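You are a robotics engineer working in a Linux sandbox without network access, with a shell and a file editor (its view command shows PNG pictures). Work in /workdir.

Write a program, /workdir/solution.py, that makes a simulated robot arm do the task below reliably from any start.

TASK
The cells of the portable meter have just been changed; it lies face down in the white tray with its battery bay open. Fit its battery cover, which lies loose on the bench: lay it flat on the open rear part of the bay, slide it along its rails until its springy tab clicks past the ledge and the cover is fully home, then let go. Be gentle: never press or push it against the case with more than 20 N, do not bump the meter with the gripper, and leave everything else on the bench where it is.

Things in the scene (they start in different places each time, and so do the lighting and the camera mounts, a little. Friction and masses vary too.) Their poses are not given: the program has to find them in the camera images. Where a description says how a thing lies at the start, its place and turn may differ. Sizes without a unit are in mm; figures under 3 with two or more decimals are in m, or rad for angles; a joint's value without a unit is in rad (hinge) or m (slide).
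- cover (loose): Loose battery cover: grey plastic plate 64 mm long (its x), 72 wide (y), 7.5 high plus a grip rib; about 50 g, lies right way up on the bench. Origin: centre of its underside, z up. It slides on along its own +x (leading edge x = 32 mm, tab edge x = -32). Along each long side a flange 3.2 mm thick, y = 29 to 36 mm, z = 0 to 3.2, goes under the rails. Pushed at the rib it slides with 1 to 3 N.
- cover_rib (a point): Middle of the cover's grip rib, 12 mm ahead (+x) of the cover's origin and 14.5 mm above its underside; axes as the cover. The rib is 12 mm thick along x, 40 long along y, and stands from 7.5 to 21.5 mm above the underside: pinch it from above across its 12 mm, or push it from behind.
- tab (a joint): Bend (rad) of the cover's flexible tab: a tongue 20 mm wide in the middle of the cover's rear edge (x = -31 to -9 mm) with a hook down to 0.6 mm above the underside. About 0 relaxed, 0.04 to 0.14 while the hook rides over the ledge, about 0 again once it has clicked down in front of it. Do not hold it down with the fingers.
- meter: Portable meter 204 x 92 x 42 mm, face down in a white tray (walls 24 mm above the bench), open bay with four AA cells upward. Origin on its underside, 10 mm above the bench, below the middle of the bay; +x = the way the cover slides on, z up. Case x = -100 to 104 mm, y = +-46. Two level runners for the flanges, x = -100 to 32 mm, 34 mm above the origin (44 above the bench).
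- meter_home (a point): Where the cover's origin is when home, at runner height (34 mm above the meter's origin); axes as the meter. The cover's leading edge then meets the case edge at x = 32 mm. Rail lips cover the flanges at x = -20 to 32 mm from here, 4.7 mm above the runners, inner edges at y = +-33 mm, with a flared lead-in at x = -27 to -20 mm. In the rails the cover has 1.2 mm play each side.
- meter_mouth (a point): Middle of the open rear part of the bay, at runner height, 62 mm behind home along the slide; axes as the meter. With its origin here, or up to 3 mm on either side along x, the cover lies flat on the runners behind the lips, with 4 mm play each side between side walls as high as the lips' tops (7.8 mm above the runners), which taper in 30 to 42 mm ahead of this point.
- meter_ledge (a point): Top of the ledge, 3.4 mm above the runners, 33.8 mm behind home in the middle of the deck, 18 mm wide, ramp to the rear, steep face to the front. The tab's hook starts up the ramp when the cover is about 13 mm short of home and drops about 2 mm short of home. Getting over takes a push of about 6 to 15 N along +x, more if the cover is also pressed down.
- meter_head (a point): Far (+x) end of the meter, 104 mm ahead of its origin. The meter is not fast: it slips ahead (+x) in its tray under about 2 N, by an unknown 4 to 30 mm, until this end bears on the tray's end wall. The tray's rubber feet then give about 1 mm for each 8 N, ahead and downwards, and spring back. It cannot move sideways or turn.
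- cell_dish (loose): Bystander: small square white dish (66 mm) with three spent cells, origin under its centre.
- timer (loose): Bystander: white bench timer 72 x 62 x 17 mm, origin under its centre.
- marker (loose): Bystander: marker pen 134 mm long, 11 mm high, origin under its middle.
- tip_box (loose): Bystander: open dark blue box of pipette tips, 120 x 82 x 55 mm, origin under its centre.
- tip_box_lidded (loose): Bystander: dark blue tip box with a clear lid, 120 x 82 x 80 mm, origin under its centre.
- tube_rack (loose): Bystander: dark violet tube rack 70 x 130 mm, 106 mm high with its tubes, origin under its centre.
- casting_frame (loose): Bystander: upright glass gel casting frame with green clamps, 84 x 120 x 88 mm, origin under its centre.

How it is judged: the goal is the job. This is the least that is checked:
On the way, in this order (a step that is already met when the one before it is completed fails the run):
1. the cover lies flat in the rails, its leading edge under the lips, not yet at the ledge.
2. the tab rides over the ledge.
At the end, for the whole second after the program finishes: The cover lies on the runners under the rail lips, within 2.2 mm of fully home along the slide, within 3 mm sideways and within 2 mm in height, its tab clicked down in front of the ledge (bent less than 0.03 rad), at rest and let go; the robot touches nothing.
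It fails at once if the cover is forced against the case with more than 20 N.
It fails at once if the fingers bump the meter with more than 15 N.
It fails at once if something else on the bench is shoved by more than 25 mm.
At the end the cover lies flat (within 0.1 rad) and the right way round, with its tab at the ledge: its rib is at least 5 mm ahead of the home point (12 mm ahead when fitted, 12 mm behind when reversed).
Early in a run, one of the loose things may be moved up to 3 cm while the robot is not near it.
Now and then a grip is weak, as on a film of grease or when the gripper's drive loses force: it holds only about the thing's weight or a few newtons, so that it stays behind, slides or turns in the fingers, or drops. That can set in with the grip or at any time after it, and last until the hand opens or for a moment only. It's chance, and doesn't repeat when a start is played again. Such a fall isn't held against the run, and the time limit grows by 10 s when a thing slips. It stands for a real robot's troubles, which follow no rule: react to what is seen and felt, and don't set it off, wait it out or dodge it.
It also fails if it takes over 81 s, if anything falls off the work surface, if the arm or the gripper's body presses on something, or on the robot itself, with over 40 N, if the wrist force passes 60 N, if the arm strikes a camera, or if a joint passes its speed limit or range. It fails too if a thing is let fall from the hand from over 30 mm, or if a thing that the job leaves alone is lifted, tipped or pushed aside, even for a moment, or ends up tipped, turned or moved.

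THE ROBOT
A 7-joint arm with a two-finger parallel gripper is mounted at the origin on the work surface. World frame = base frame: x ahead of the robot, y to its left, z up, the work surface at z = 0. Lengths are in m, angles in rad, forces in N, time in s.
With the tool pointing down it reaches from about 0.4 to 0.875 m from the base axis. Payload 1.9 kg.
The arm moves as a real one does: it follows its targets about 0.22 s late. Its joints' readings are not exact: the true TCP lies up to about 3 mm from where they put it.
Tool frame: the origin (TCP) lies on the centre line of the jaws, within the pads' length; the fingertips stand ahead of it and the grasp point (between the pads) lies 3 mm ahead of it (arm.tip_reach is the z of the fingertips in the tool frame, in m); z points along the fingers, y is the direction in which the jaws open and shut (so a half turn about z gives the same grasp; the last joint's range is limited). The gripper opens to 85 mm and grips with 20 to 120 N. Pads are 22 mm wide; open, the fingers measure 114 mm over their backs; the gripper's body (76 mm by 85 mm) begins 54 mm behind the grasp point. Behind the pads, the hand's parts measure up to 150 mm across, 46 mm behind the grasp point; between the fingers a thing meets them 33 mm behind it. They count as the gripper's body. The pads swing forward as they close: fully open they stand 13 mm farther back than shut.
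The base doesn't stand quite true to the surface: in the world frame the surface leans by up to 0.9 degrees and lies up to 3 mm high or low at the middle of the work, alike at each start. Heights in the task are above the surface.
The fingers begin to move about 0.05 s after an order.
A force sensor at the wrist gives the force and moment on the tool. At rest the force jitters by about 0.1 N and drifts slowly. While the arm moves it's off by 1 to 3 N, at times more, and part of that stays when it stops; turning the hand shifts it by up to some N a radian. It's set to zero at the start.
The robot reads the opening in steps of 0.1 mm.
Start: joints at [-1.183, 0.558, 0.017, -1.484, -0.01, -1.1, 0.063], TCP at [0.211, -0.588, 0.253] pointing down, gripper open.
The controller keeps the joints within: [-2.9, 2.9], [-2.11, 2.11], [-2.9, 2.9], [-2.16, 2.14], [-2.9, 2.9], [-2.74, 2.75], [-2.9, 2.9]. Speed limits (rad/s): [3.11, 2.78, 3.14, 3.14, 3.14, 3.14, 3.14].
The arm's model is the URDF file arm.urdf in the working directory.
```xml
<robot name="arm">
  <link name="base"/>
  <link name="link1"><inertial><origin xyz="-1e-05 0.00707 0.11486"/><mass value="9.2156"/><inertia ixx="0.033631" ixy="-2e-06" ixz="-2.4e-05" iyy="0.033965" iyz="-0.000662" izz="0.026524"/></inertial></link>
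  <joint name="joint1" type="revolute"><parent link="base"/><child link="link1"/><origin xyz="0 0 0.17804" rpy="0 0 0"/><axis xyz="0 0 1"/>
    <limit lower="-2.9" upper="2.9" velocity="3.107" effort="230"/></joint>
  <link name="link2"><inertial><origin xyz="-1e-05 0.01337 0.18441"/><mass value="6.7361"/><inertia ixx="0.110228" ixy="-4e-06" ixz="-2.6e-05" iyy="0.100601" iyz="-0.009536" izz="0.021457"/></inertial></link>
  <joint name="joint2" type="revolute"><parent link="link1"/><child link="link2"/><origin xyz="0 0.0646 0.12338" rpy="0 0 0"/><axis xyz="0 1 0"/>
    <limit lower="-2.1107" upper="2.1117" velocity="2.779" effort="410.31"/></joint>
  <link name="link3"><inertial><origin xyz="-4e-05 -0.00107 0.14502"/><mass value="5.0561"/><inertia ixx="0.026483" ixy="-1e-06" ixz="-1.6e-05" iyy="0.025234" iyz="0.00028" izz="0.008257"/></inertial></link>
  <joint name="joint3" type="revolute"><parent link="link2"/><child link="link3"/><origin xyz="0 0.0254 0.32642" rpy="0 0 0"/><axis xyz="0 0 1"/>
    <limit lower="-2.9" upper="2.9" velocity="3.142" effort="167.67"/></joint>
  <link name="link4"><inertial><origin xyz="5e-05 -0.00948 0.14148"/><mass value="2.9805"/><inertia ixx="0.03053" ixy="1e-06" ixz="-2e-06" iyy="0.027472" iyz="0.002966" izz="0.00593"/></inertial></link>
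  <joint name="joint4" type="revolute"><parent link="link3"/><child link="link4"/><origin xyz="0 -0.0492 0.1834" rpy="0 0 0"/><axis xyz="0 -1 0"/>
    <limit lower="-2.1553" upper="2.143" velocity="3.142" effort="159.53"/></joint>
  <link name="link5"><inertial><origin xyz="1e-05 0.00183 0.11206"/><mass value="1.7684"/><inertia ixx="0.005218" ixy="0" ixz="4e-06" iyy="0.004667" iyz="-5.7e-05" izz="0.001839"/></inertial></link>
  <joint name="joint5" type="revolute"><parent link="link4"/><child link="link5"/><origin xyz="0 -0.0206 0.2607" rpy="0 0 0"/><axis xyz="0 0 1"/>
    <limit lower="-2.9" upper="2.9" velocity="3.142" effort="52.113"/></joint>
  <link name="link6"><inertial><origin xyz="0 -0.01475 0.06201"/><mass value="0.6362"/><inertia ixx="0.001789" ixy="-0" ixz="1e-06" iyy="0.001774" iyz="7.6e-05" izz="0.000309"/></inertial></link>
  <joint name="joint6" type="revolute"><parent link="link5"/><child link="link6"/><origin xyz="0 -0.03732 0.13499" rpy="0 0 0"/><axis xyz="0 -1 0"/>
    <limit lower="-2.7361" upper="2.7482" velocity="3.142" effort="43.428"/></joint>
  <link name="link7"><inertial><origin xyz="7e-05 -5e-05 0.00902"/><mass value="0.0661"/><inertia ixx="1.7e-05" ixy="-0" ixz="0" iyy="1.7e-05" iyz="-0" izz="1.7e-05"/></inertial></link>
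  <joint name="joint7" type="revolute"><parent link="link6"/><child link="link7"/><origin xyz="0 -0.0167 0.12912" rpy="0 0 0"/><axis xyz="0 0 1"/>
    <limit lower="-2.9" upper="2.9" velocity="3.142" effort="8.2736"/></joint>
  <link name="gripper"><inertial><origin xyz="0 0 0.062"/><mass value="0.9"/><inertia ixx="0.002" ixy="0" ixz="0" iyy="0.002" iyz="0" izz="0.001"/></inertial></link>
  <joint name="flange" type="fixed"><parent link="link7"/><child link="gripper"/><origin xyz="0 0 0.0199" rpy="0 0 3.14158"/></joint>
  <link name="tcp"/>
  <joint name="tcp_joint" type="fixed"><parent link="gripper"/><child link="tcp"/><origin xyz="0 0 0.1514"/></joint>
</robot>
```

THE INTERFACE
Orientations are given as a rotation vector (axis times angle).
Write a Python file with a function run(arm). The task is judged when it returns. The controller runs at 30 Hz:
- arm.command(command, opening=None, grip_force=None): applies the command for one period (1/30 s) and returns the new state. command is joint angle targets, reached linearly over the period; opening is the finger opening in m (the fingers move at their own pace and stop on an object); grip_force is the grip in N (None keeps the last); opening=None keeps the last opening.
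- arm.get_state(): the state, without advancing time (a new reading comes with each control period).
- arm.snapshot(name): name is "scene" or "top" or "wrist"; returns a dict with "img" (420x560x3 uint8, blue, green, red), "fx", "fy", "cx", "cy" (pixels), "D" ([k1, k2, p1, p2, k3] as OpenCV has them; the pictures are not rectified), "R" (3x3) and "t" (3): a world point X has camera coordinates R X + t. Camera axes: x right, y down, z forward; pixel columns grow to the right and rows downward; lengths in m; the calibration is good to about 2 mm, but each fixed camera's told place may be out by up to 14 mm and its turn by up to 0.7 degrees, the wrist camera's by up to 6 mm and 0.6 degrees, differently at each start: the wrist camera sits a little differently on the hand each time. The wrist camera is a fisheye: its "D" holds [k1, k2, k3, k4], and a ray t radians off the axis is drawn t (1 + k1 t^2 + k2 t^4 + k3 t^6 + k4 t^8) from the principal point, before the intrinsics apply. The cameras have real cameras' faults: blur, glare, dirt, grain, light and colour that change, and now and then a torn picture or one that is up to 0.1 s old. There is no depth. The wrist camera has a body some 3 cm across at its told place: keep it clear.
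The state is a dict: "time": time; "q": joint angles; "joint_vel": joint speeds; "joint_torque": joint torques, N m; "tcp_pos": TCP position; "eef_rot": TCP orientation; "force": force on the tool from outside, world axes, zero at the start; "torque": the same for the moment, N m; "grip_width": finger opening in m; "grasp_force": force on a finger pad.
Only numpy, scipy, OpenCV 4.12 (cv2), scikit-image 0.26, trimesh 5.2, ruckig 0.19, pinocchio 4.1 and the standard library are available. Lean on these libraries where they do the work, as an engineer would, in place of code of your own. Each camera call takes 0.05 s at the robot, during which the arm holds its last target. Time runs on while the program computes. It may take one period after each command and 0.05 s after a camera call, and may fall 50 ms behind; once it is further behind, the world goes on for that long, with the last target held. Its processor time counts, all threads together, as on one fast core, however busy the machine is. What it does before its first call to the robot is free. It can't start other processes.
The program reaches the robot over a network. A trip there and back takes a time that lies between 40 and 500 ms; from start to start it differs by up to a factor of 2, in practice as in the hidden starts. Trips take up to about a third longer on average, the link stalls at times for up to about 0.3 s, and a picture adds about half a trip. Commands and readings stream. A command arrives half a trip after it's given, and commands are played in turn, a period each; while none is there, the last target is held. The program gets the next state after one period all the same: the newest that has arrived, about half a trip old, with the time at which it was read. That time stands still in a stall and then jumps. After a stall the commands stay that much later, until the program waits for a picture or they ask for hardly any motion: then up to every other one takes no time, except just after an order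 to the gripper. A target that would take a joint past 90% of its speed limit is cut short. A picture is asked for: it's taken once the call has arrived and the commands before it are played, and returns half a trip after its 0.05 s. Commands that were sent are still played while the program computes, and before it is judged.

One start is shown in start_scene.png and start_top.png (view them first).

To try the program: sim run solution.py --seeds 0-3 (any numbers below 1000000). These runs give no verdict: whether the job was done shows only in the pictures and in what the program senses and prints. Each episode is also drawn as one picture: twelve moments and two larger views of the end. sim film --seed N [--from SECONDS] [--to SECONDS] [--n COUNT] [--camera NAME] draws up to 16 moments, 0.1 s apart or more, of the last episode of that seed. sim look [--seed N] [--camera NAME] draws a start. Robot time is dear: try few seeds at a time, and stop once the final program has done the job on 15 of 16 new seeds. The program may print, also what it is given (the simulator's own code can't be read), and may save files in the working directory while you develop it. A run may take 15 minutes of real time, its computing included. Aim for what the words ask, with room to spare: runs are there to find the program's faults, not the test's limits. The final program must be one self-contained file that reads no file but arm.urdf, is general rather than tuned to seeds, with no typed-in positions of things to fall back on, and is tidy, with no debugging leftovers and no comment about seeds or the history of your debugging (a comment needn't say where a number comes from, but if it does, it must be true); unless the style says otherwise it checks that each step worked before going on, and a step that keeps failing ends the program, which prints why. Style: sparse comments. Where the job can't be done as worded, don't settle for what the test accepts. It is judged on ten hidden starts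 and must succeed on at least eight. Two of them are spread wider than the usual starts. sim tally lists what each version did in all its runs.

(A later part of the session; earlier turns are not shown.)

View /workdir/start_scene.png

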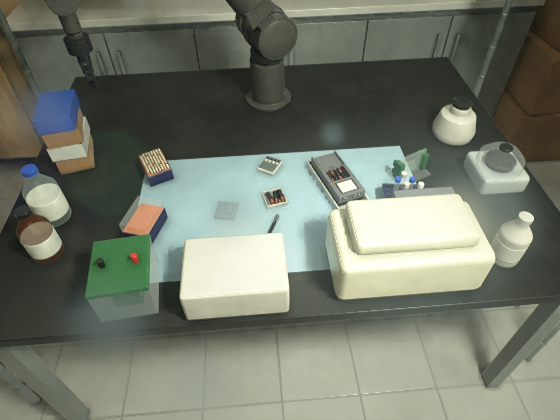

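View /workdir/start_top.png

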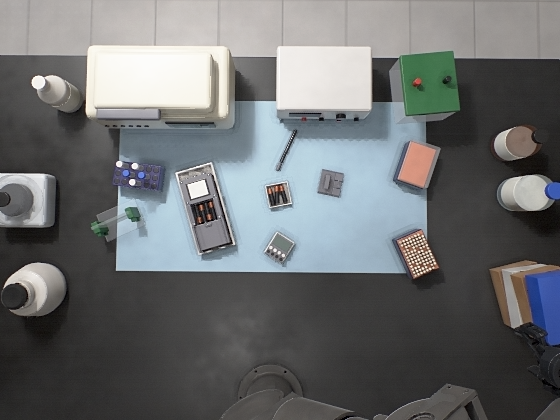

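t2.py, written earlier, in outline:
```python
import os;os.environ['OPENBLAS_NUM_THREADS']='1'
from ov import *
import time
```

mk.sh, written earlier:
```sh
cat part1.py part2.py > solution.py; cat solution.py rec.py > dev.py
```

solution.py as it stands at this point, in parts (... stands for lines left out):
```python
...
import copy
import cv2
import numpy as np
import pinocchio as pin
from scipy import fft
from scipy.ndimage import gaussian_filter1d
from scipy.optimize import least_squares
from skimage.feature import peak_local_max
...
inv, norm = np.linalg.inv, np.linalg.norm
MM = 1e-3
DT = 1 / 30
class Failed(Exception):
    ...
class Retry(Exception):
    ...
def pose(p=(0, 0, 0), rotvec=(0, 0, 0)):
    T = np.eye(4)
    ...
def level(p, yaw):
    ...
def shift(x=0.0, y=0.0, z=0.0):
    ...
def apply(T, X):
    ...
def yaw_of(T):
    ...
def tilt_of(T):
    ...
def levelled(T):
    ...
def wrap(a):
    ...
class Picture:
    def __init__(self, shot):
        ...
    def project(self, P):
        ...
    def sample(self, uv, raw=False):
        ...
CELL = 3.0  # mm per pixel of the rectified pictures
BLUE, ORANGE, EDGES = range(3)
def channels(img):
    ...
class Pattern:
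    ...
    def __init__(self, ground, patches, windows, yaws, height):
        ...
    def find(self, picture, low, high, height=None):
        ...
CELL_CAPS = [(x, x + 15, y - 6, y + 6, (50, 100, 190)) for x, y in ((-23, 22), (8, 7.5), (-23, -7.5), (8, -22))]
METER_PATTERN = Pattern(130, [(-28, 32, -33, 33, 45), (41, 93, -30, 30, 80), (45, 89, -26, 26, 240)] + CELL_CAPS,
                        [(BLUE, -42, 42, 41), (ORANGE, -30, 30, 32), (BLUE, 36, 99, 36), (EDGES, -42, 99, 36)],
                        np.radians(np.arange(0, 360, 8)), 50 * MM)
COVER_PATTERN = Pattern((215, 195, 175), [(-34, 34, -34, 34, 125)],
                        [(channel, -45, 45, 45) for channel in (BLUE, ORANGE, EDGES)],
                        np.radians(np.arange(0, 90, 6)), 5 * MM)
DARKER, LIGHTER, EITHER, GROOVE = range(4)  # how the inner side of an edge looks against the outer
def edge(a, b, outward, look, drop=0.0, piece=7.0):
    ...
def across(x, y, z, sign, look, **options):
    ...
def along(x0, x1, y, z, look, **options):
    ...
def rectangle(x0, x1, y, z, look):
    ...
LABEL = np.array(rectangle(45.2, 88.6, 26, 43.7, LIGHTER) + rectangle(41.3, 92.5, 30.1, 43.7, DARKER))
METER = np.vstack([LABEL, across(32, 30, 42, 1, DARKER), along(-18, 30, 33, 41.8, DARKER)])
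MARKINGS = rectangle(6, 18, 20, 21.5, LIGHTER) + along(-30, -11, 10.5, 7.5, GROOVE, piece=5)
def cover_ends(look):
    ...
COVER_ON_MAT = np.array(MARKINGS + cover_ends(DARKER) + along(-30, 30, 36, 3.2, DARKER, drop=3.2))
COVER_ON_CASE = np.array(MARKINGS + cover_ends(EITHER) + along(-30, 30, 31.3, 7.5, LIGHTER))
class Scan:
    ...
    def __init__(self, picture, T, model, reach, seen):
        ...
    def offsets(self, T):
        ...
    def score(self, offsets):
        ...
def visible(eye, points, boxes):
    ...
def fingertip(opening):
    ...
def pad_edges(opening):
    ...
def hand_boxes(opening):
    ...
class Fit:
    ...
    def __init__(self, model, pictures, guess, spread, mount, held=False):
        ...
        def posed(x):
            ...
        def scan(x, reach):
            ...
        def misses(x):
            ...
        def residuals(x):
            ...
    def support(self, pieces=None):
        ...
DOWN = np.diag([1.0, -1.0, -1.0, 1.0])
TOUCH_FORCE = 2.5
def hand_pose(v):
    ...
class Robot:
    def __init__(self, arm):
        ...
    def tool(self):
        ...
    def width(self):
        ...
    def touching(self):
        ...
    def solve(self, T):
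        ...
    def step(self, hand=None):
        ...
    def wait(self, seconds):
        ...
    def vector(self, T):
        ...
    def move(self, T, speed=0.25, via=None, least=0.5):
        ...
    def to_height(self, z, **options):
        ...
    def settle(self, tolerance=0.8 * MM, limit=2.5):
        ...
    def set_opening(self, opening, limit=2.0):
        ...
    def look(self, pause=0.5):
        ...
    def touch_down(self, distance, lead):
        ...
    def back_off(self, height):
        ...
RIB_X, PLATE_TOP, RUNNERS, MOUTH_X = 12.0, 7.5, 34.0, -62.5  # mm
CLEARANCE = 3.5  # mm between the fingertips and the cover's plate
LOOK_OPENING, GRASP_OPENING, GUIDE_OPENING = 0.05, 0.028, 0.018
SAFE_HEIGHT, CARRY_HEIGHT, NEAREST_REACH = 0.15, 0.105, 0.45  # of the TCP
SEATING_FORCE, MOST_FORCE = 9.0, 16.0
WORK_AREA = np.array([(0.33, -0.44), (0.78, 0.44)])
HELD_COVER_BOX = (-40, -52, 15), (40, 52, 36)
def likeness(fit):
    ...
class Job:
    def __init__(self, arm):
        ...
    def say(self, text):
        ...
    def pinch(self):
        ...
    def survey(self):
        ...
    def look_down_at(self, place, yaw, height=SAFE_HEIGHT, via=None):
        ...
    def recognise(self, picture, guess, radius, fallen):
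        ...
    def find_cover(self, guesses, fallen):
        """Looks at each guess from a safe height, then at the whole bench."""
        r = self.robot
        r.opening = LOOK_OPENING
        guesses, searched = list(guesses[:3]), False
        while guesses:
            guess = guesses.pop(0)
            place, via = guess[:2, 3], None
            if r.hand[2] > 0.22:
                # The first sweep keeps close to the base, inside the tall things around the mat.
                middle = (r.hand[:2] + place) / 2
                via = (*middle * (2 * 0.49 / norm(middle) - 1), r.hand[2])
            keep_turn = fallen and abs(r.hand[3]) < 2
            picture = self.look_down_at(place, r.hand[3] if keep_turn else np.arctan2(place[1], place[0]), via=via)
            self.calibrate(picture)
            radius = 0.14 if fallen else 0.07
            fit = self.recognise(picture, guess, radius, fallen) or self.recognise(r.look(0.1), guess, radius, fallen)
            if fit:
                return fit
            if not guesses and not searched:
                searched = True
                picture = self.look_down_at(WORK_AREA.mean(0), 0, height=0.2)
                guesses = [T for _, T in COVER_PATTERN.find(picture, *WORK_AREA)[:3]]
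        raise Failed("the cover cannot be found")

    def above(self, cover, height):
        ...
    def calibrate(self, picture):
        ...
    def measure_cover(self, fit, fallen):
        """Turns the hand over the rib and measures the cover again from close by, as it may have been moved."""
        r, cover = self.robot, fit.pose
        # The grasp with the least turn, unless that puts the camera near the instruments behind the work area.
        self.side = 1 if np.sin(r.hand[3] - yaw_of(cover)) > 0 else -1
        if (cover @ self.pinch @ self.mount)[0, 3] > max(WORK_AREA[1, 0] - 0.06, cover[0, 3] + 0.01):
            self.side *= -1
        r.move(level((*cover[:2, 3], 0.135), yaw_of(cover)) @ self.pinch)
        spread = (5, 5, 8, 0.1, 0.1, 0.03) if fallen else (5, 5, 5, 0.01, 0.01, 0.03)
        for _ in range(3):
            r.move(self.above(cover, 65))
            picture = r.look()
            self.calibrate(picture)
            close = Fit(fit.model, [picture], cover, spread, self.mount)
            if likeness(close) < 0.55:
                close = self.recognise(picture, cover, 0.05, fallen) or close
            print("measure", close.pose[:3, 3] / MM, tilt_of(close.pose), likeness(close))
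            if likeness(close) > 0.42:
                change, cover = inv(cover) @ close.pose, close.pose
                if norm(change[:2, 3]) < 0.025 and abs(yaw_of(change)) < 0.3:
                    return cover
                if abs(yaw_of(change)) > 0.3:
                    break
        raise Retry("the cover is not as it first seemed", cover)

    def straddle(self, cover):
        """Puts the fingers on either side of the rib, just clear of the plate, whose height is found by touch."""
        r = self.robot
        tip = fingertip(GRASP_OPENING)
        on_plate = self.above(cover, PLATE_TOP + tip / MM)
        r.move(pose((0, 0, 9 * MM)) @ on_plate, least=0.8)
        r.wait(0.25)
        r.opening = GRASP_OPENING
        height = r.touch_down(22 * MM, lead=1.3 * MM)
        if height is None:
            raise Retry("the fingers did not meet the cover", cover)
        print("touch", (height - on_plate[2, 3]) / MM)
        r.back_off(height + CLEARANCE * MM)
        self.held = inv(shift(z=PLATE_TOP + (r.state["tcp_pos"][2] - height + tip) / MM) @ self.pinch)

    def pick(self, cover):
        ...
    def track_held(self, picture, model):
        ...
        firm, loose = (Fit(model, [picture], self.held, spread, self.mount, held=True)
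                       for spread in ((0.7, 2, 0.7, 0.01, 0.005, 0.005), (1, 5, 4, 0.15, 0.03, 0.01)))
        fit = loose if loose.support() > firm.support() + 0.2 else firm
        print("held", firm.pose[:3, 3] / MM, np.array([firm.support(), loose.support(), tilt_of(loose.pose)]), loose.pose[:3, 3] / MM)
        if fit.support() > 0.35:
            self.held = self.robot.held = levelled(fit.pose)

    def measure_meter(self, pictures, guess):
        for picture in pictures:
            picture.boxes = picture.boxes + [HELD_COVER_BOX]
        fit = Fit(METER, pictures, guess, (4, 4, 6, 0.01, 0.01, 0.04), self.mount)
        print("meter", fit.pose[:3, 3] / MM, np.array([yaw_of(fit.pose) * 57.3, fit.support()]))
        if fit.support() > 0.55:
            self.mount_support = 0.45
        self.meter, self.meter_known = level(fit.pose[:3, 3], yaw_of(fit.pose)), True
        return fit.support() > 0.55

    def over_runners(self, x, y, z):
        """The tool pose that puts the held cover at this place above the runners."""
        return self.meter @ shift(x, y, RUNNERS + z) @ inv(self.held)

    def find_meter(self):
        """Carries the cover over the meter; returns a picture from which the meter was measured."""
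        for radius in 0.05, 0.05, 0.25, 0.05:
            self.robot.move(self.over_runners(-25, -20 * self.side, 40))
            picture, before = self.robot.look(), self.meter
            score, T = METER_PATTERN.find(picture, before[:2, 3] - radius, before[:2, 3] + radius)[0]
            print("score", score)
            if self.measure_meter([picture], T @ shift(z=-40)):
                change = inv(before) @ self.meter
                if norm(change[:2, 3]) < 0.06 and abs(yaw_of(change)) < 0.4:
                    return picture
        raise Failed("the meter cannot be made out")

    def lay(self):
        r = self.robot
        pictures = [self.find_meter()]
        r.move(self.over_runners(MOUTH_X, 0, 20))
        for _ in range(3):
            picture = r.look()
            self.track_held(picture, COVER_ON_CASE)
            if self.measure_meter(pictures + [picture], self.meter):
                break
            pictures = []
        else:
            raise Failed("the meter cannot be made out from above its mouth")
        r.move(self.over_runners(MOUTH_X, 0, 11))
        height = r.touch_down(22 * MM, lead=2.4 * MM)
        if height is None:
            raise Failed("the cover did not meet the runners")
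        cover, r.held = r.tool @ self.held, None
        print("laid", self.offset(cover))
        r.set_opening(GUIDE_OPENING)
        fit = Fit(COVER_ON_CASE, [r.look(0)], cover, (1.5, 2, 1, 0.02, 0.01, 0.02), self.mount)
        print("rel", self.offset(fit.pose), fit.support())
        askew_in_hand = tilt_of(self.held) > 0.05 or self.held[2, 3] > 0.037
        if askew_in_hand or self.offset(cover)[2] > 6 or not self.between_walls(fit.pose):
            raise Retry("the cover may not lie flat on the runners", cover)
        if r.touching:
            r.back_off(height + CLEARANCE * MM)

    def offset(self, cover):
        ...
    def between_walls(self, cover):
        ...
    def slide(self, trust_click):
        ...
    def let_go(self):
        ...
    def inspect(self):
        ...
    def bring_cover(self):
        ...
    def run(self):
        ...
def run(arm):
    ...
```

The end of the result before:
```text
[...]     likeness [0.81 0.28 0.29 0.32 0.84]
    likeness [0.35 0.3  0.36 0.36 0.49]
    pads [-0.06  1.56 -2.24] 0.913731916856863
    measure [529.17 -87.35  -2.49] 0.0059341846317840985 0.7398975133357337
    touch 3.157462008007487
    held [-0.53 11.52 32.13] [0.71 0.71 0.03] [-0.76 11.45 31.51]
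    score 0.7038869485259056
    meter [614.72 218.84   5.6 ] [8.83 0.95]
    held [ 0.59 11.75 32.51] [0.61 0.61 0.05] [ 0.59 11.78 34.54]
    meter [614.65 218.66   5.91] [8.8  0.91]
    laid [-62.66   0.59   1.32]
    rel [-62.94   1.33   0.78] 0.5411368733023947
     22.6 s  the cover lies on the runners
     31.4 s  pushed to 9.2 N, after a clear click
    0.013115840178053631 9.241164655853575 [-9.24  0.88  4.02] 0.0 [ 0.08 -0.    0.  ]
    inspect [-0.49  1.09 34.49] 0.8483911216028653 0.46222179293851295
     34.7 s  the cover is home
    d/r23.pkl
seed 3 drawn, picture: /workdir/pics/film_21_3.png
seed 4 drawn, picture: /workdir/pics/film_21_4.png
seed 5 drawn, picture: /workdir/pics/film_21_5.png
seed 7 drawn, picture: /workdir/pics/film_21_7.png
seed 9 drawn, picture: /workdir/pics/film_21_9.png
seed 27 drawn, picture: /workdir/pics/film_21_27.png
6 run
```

```bash
cd /workdir; python - <<'E'
from t2 import *
P,H=pics_of('d/r2625.pkl');m=shift(.62,2.47,1.8)@H;M=level((.60024,-.16823,.01028),-9.86/57.3)
I=[draw(P[k],[inv(m)@inv(P[k].tool)@M],[METER],z=6,c=(290,220),h=(80,45)) for k in (5,6)]
I+=[cv2.resize(P[k].raw[120:300,130:450].astype('u1'),(960,540),interpolation=cv2.INTER_CUBIC) for k in (5,6)]
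P,H=pics_of('d/r1063.pkl');m=shift(-1.76,.52,-1.27)@H
for k in 3,4:
    x=P[k].camera[:2,3];s,T=COVER_PATTERN.find(P[k],x-.09,x+.09)[0]
    g=max([Fit(COVER_ON_MAT,[P[k]],T@level((0,0,-.005),j*np.pi/2),(3,3,5,.01,.01,.04),m) for j in range(4)],key=likeness);print(g.pose[:3,3],likeness(g))
    I.append(draw(P[k],[inv(m)@inv(P[k].tool)@g.pose],[COVER_ON_MAT],z=6,c=(280,225),h=(80,45)))
cv2.imwrite('m.png',np.vstack([np.hstack(I[k:k+2]) for k in (0,2,4)]))
E
```

View /workdir/m.png

```text
[ 0.55  0.15 -0.01] 0.44441181554440506
[ 0.55  0.15 -0.01] 0.5095234474255272
```

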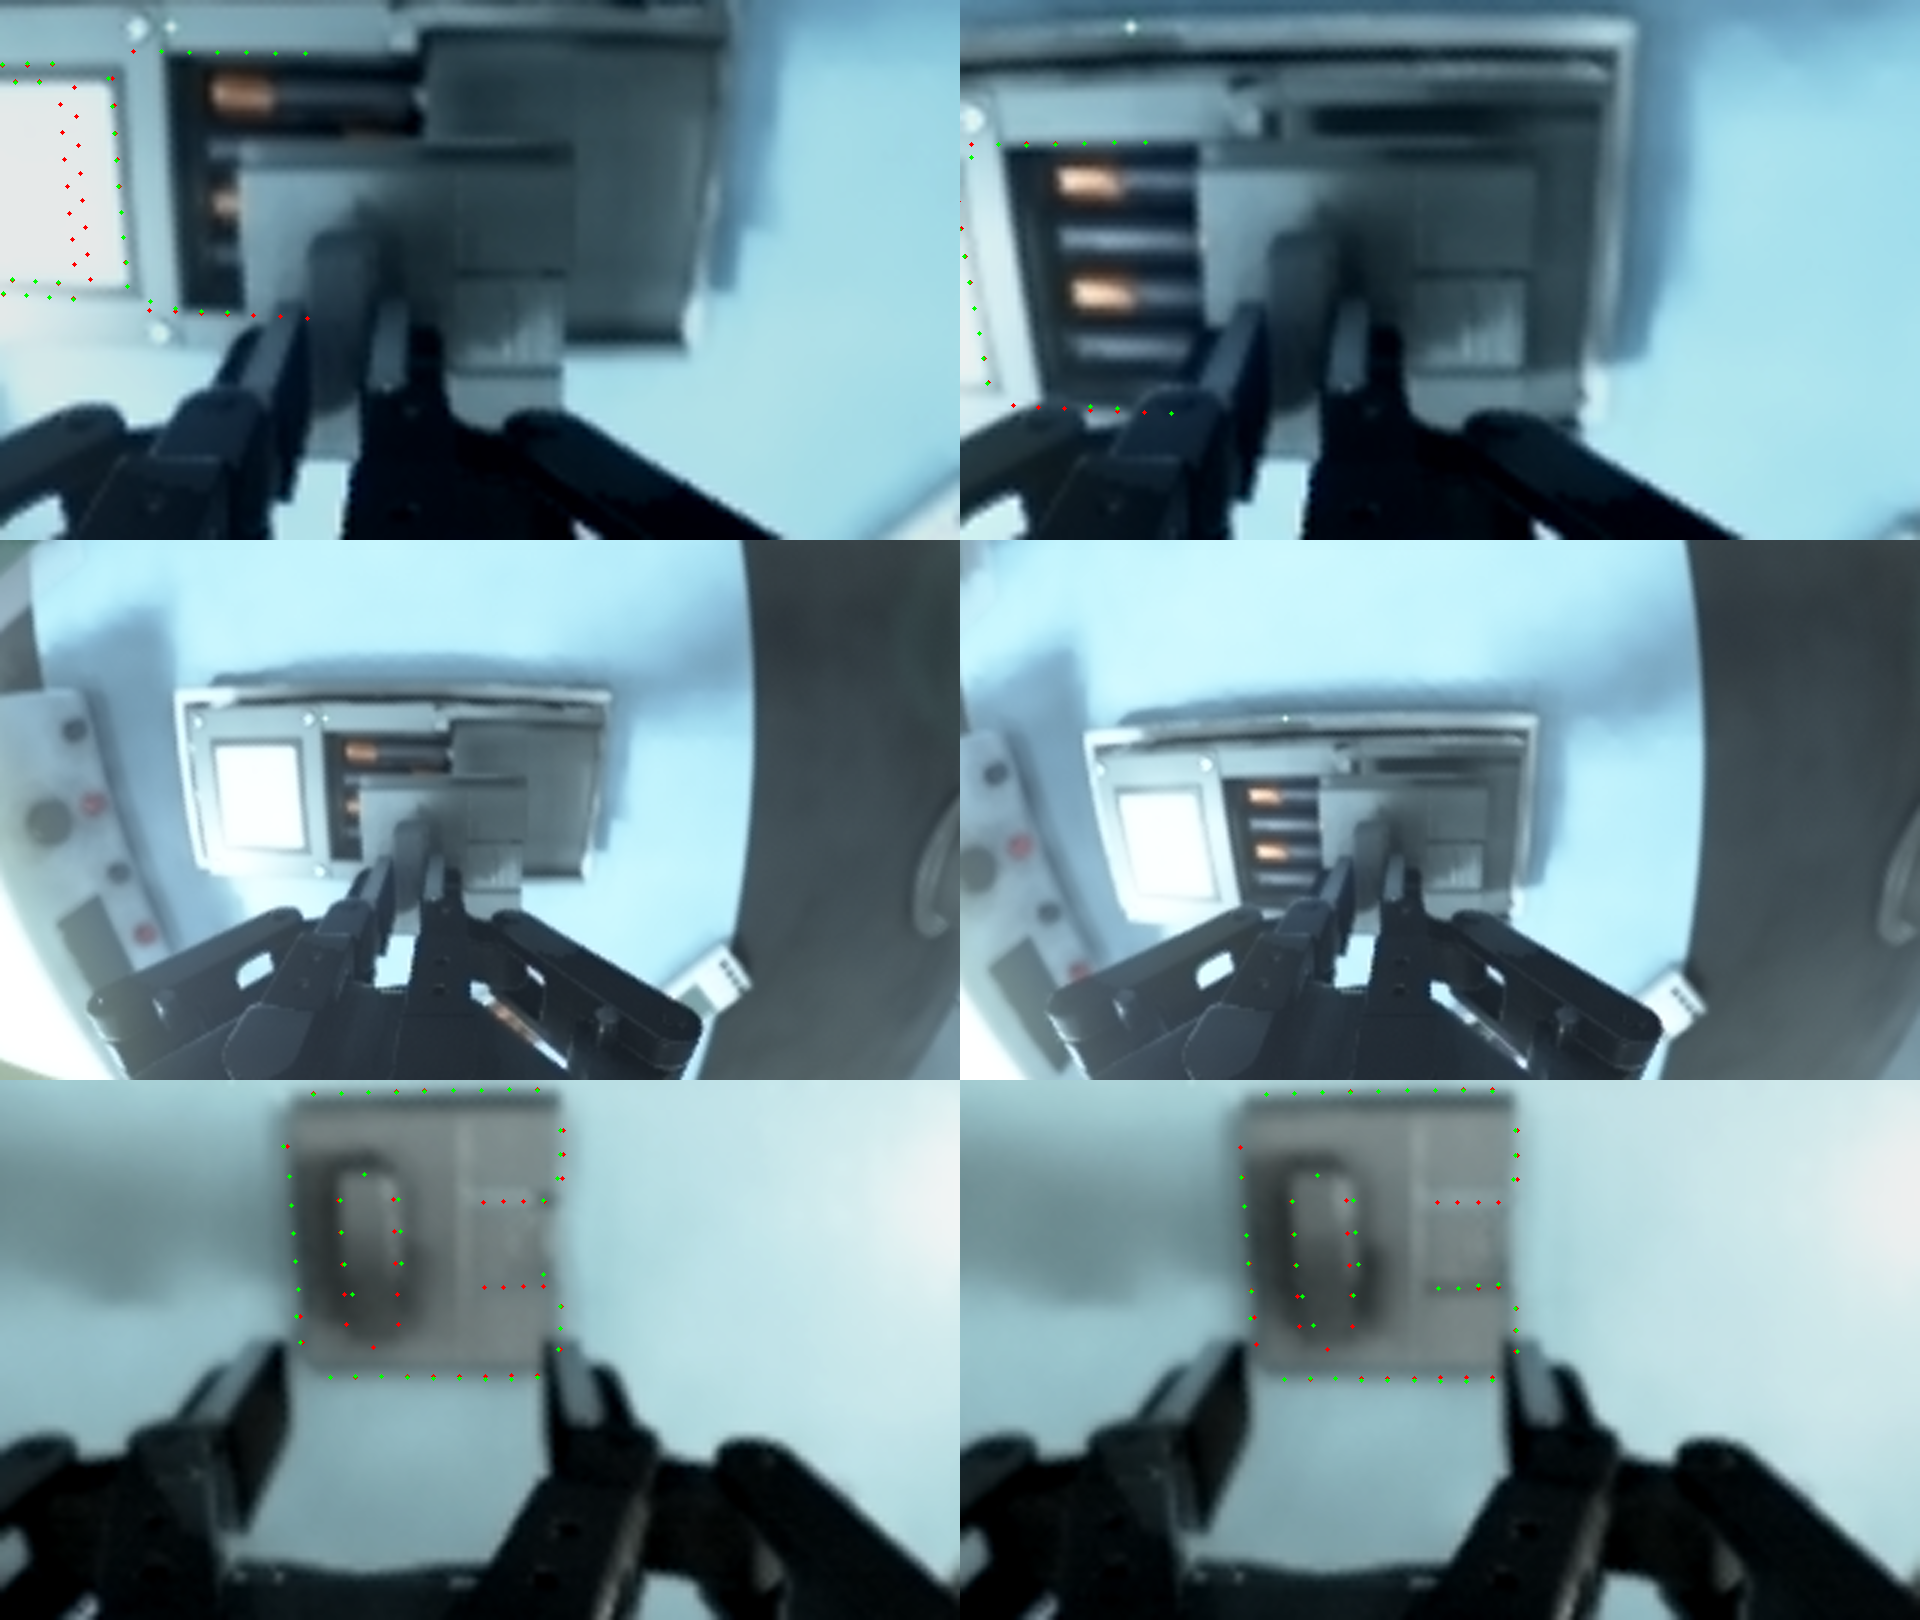

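```bash
cd /workdir; python - <<'E'
s=open('part2.py').read()
def rep(a,b):
    global s
    assert a in s,a
    s=s.replace(a,b)
def block(a,b,new):
    global s
    i=s.index(a);j=s.index(b,i);s=s[:i]+new+s[j:]
block("            close = Fit(fit.model","        raise Retry(\"the cover is not as",'''            starts = [cover]
            for _, T in COVER_PATTERN.find(picture, cover[:2, 3] - 0.05, cover[:2, 3] + 0.05, cover[2, 3] + 5 * MM)[:1]:
                starts.append(level((*T[:2, 3], cover[2, 3]), yaw_of(cover) + wrap(4 * (yaw_of(T) - yaw_of(cover))) / 4))
            close = max((Fit(fit.model, [picture], T, spread, self.mount) for T in starts), key=likeness)
            print("measure", close.pose[:3, 3] / MM, tilt_of(close.pose), likeness(close), close.support())
            if likeness(close) > 0.38 and close.support() > 0.45:
                change, cover = inv(cover) @ close.pose, close.pose
                if norm(change[:2, 3]) < 0.025:
                    return cover
''')
block("            keep_turn =","            if not guesses and",'''            yaw = r.hand[3] if fallen and abs(r.hand[3]) < 2 else np.arctan2(place[1], place[0])
            for turn, height in (0, SAFE_HEIGHT), (-0.6 * np.sign(yaw), SAFE_HEIGHT - 0.012):
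                picture = self.look_down_at(place, yaw + turn, height, None if turn else via)
                self.calibrate(picture)
                fit = self.recognise(picture, guess, 0.14 if fallen else 0.07, fallen)
                if fit:
                    return fit
''')
block("    def measure_meter","    def over_runners",'''    def measure_meter(self, pictures, guesses):
        for picture in pictures:
            picture.boxes = picture.boxes + [HELD_COVER_BOX]
        fit = max((Fit(METER, pictures, T, (8, 6, 6, 0.01, 0.01, 0.04), self.mount) for T in guesses), key=Fit.support)
        print("meter", fit.pose[:3, 3] / MM, np.array([yaw_of(fit.pose) * 57.3, fit.support()]))
        if fit.support() > 0.55:
            self.meter, self.meter_known = level(fit.pose[:3, 3], yaw_of(fit.pose)), True
        return fit.support() > 0.55

''')
rep('''        for radius in 0.05, 0.05, 0.25, 0.05:
            self.robot.move(self.over_runners(-25, -20 * self.side, 40))''','''        for x, radius in (-55, 0.05), (-80, 0.05), (-55, 0.25), (-80, 0.05):
            self.robot.move(self.over_runners(x, -20 * self.side, 42))''')
rep("[picture], T @ shift(z=-40)):","[picture], [T @ shift(z=-40), before]):")
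rep("[picture], self.meter):","[picture], [self.meter]):")
rep("pose((0, 0, 9 * MM)) @ on_plate","pose((0, 0, 10.5 * MM)) @ on_plate")
rep("r.touch_down(22 * MM, lead=1.3","r.touch_down(23 * MM, lead=1.3")
open('part2.py','w').write(s)
E
sh mk.sh; python - <<'E'
from t2 import *
P,H=pics_of('d/r2625.pkl');m=shift(.62,2.47,1.8)@H;M=level((.60024,-.16823,.01028),-9.86/57.3)
for k in 5,6:P[k].boxes+=[HELD_COVER_BOX]
for ks in [5],[6],[5,6]:
    t=time.process_time();g=Fit(METER,[P[k] for k in ks],M,(8,6,6,.01,.01,.04),m);print(g.pose[:3,3]*1e3,yaw_of(g.pose)*57.3,g.support(),time.process_time()-t)
E
cat > slip.py <<'E'

# dev only: emulates a lost grip by forcing the fingers open close to a surface
_cmd = _Rec.command
def _faulty(s, q, **k):
    st = s.log[-1][2] if s.log else None
    if st and not hasattr(s, 'n') and st['grip_width'] < .013:
        z = st['tcp_pos'][2]; s.zmax = max(getattr(s, 'zmax', 0), z)
        if COND(s, st, z): s.n = 12
    if getattr(s, 'n', 0) > 0:
        s.n -= 1; k = dict(k, opening=.02)
    return _cmd(s, q, **k)
_Rec.command = _faulty
E
(cat dev.py slip.py; echo "COND=lambda s,st,z: s.zmax>.11 and z<.104") > dev_hover.py
(cat dev.py slip.py; echo "COND=lambda s,st,z: True") > dev_lift.py
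sim run dev.py --seeds 7; sim run dev_hover.py --seeds 8,10; sim run dev_lift.py --seeds 12
```

```text
[ 600.86 -168.15    9.41] -9.869033390995327 0.7004568404400989 0.34204522000000015
[ 586.32 -166.98   10.87] -9.37197236455523 0.8713157813533136 0.13069542499999987
[ 587.55 -165.87    9.57] -10.102171343315545 0.8554949223935717 0.22005716200000025
seed 7: ran (39.48 s, 0.53 s of it while the program computed)
  peaks (forces smoothed over 0.04 s; joint_speed as a share of its limit): {'wrist_N': 21.07, 'joint_speed': 0.46}
  printed:
    pads [-0.6  -2.48 -1.79] 0.9813436989561732
    likeness [0.88 0.24 0.25 0.34 0.91]
    likeness [0.14 0.04 0.06 0.06 0.06]
    pads [-0.35 -2.76 -1.79] 0.9674602706356153
    measure [544.94 239.35  -6.5 ] 0.0015343651893928991 0.7648501335406663 0.886029342714466
    touch 3.409529304263158
    held [ 2.86 12.05 32.55] [0.71 0.78 0.09] [ 1.7  12.03 33.46]
    score 0.5345318019390106
    meter [ 586.14 -165.92   11.42] [-10.11   0.74]
    held [ 3.72 12.22 32.26] [0.67 0.69 0.01] [ 4.07 12.35 31.46]
    meter [ 586.4  -165.92   11.13] [-10.29   0.74]
    laid [-62.09   0.58   0.12]
    rel [-61.85   0.65   0.16] 0.7566200553448064
     24.9 s  the cover lies on the runners
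     34.6 s  pushed to 9.2 N, after a clear click
    0.022524983791140374 9.159925458532985 [-9.16 -1.    3.74] 0.0 [ 0.09 -0.    0.  ]
    inspect [-0.4   0.31 33.87] 0.9750594431601973 0.6393189784913288
     38.0 s  the cover is home
    d/r2625.pkl
seed 7 drawn, picture: /workdir/pics/film_22_7.png
1 run
seed 8: ran (64.57 s, 1.06 s of it while the program computed)
  peaks (forces smoothed over 0.04 s; joint_speed as a share of its limit): {'wrist_N': 15.07, 'joint_speed': 0.59}
  printed:
    pads [-1.17 -2.82 -1.91] 0.9890308130654573
    likeness [0.82 0.24 0.26 0.27 0.8 ]
    likeness [0.11 0.   0.01 0.01 0.01]
    pads [-0.62 -2.85 -2.29] 0.9770442332274867
    measure [ 558.34 -159.56   -1.93] 0.0022853813008142016 0.5072786587300849 0.609700719262262
    touch 3.6101555240897616
    held [ 1.53 12.01 32.8 ] [0.69 0.71 0.04] [ 0.99 11.9  33.34]
    score 0.6927183121442795
    meter [569.64 189.71   7.56] [8.73 0.96]
    held [ 6.86 11.47 33.53] [0.34 0.49 0.01] [10.41 11.1  36.15]
    meter [570.11 189.71   6.94] [8.73 0.96]
     17.2 s  the cover slipped out of the fingers
    pads [-1.35 -2.85 -1.99] 0.9900451272661704
    likeness [0.55 0.38 0.4  0.4  0.44]
    likeness [0.52 0.21 0.29 0.39 0.5 ]
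    on meter [0.36 0.4  0.48 0.68]
    pads [-1.31 -2.92 -1.89] 0.8790273595930584
    measure [507.02 174.1   46.48] 0.1031863934436784 0.6184932289631424 0.7627958093036025
    touch -4.6081186494432576
    held [ 0.63 12.16 32.62] [0.43 0.91 0.01] [-6.75 11.96 32.72]
    score 0.7409702390432358
    meter [571.58 190.07   4.75] [8.72 0.96]
    held [-6.88 12.09 32.68] [0.9  0.9  0.02] [-7.04 12.06 32.03]
    meter [571.59 189.91   4.95] [8.69 0.96]
    laid [-62.33  -0.29   6.3 ]
    rel [-63.63  -2.68   6.55] 0.6960758029328713
     39.4 s  the cover may not lie flat on the runners
    pads [-1.42 -2.87 -1.94] 0.9882918347058816
    likeness [0.54 0.37 0.41 0.42 0.46]
    likeness [0.52 0.22 0.42 0.48 0.49]
    on meter [0.3  0.39 0.43 0.86]
    pads [-1.51 -2.96 -2.33] 0.8671350547089569
    measure [510.33 180.14  39.77] 0.024121702005874233 0.915537257603741 0.888115095015661
    touch 1.4830074936010433
     52.0 s  the cover lies on the runners
     59.7 s  pushed to 9.0 N, after a clear click
    0.009106216308365361 9.024704887134865 [-9.02  1.78  3.61] 0.0 [0.07 0.   0.  ]
    inspect [-0.84 -1.41 34.44] 0.9790845628253596 0.6869036073208281
     63.0 s  the cover is home
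    d/r5418.pkl
seed 10: ran (46.35 s, 0.87 s of it while the program computed)
  peaks (forces smoothed over 0.04 s; joint_speed as a share of its limit): {'wrist_N': 17.56, 'joint_speed': 0.52}
  printed:
    pads [-1.94 -3.87 -0.9 ] 0.7424934377435188
    likeness [0.89 0.27 0.27 0.3  0.85]
    likeness [0.3  0.04 0.05 0.07 0.11]
    pads [-1.6  -4.23 -0.95] 0.8503319365510205
    measure [469.43 208.4   -8.21] 0.005212286470957533 0.7685167534302728 0.7610406450902124
    touch 5.381425338700587
    held [  1.39 -11.89  32.7 ] [0.77 0.77 0.01] [  0.76 -12.17  33.97]
    score 0.7696711272001266
    meter [ 603.75 -177.59    5.76] [-11.62   0.96]
    held [  3.8  -11.59  33.06] [0.36 0.57 0.03] [  9.94 -11.69  34.64]
    meter [ 603.61 -177.37    6.45] [-11.56   0.95]
     16.4 s  the cover slipped out of the fingers
    pads [-1.95 -4.01 -0.81] 0.8569103318642306
    likeness [0.6  0.35 0.36 0.42 0.48]
    likeness [0.57 0.34 0.38 0.41 0.43]
    on meter [0.77 0.85 0.85 0.85]
    pads [-1.04 -3.31 -2.2 ] 0.8060238624290361
    measure [ 552.66 -169.16   42.13] 0.04406572409987633 0.725726334571567 0.7226648637904951
    touch 3.5788966611949022
    held [  1.24 -12.55  32.23] [0.57 0.63 0.09] [  3.6  -12.73  29.08]
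    score 0.804030105471611
    meter [ 614.06 -179.51    5.68] [-11.61   0.96]
    held [  1.24 -12.43  32.57] [0.67 0.72 0.04] [  0.41 -12.55  33.08]
    meter [ 614.17 -179.59    5.57] [-11.59   0.95]
    laid [-62.48  -0.06   5.59]
    rel [-62.64  -0.68   5.2 ] 0.6788162315526044
     33.9 s  the cover lies on the runners
     41.6 s  pushed to 9.2 N, after a clear click
    0.00894165378679955 9.170178372279096 [-9.17 -0.74  4.29] 0.0 [0.07 0.   0.  ]
    inspect [-1.53  0.46 34.24] 0.978218181099578 0.6643596800326322
     44.9 s  the cover is home
    d/r4326.pkl
seed 8 drawn, picture: /workdir/pics/film_24_8.png
seed 10 drawn, picture: /workdir/pics/film_24_10.png
2 run
seed 12: ran (51.0 s, 0.88 s of it while the program computed)
  peaks (forces smoothed over 0.04 s; joint_speed as a share of its limit): {'wrist_N': 14.98, 'joint_speed': 0.66}
  printed:
    pads [ 1.   -1.47 -3.4 ] 0.9710972329071421
    likeness [0.82 0.2  0.22 0.31 0.84]
    likeness [0.2  0.06 0.11 0.12 0.13]
    pads [ 1.4  -1.44 -3.33] 0.9697942155154241
    measure [622.18 -57.99  -1.73] 0.007148865807690332 0.6411436512915873 0.6689217553678413
    touch 2.6021832967691934
    held [ 4.03 12.69 32.81] [0.61 0.83 0.05] [ 1.68 12.15 40.78]
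    score 0.7283696383237839
    meter [544.   205.74   7.72] [-12.04   0.92]
    held [ 3.37 11.8  41.14] [0.79 0.82 0.02] [ 2.66 11.86 43.25]
    meter [544.12 205.78   7.57] [-12.22   0.92]
    laid [-62.34   0.08  -0.19]
    rel [-62.75   0.2   -0.55] 0.8459856878496246
     23.1 s  the cover may not lie flat on the runners
    pads [ 1.17 -1.48 -3.16] 0.9458330023506916
    likeness [0.55 0.28 0.34 0.39 0.5 ]
    likeness [0.37 0.22 0.29 0.33 0.53]
    on meter [0.4  0.43 0.53 0.82]
    pads [ 1.55 -1.29 -3.48] 0.7038273375516528
    measure [483.19 219.47  41.9 ] 0.03519935181954427 0.8750350827533998 0.8638488380449413
    touch -1.1984939208164318
     36.2 s  the cover lies on the runners
     46.1 s  pushed to 9.1 N, after a clear click
    0.021864269272705336 9.147585753488919 [-9.15  1.36  3.64] 0.0 [0.09 0.   0.  ]
    inspect [-0.67 -1.81 33.54] 0.9333551229211777 0.6586263985252615
     49.4 s  the cover is home
    d/r2044.pkl
seed 12 drawn, picture: /workdir/pics/film_25_12.png
1 run
```

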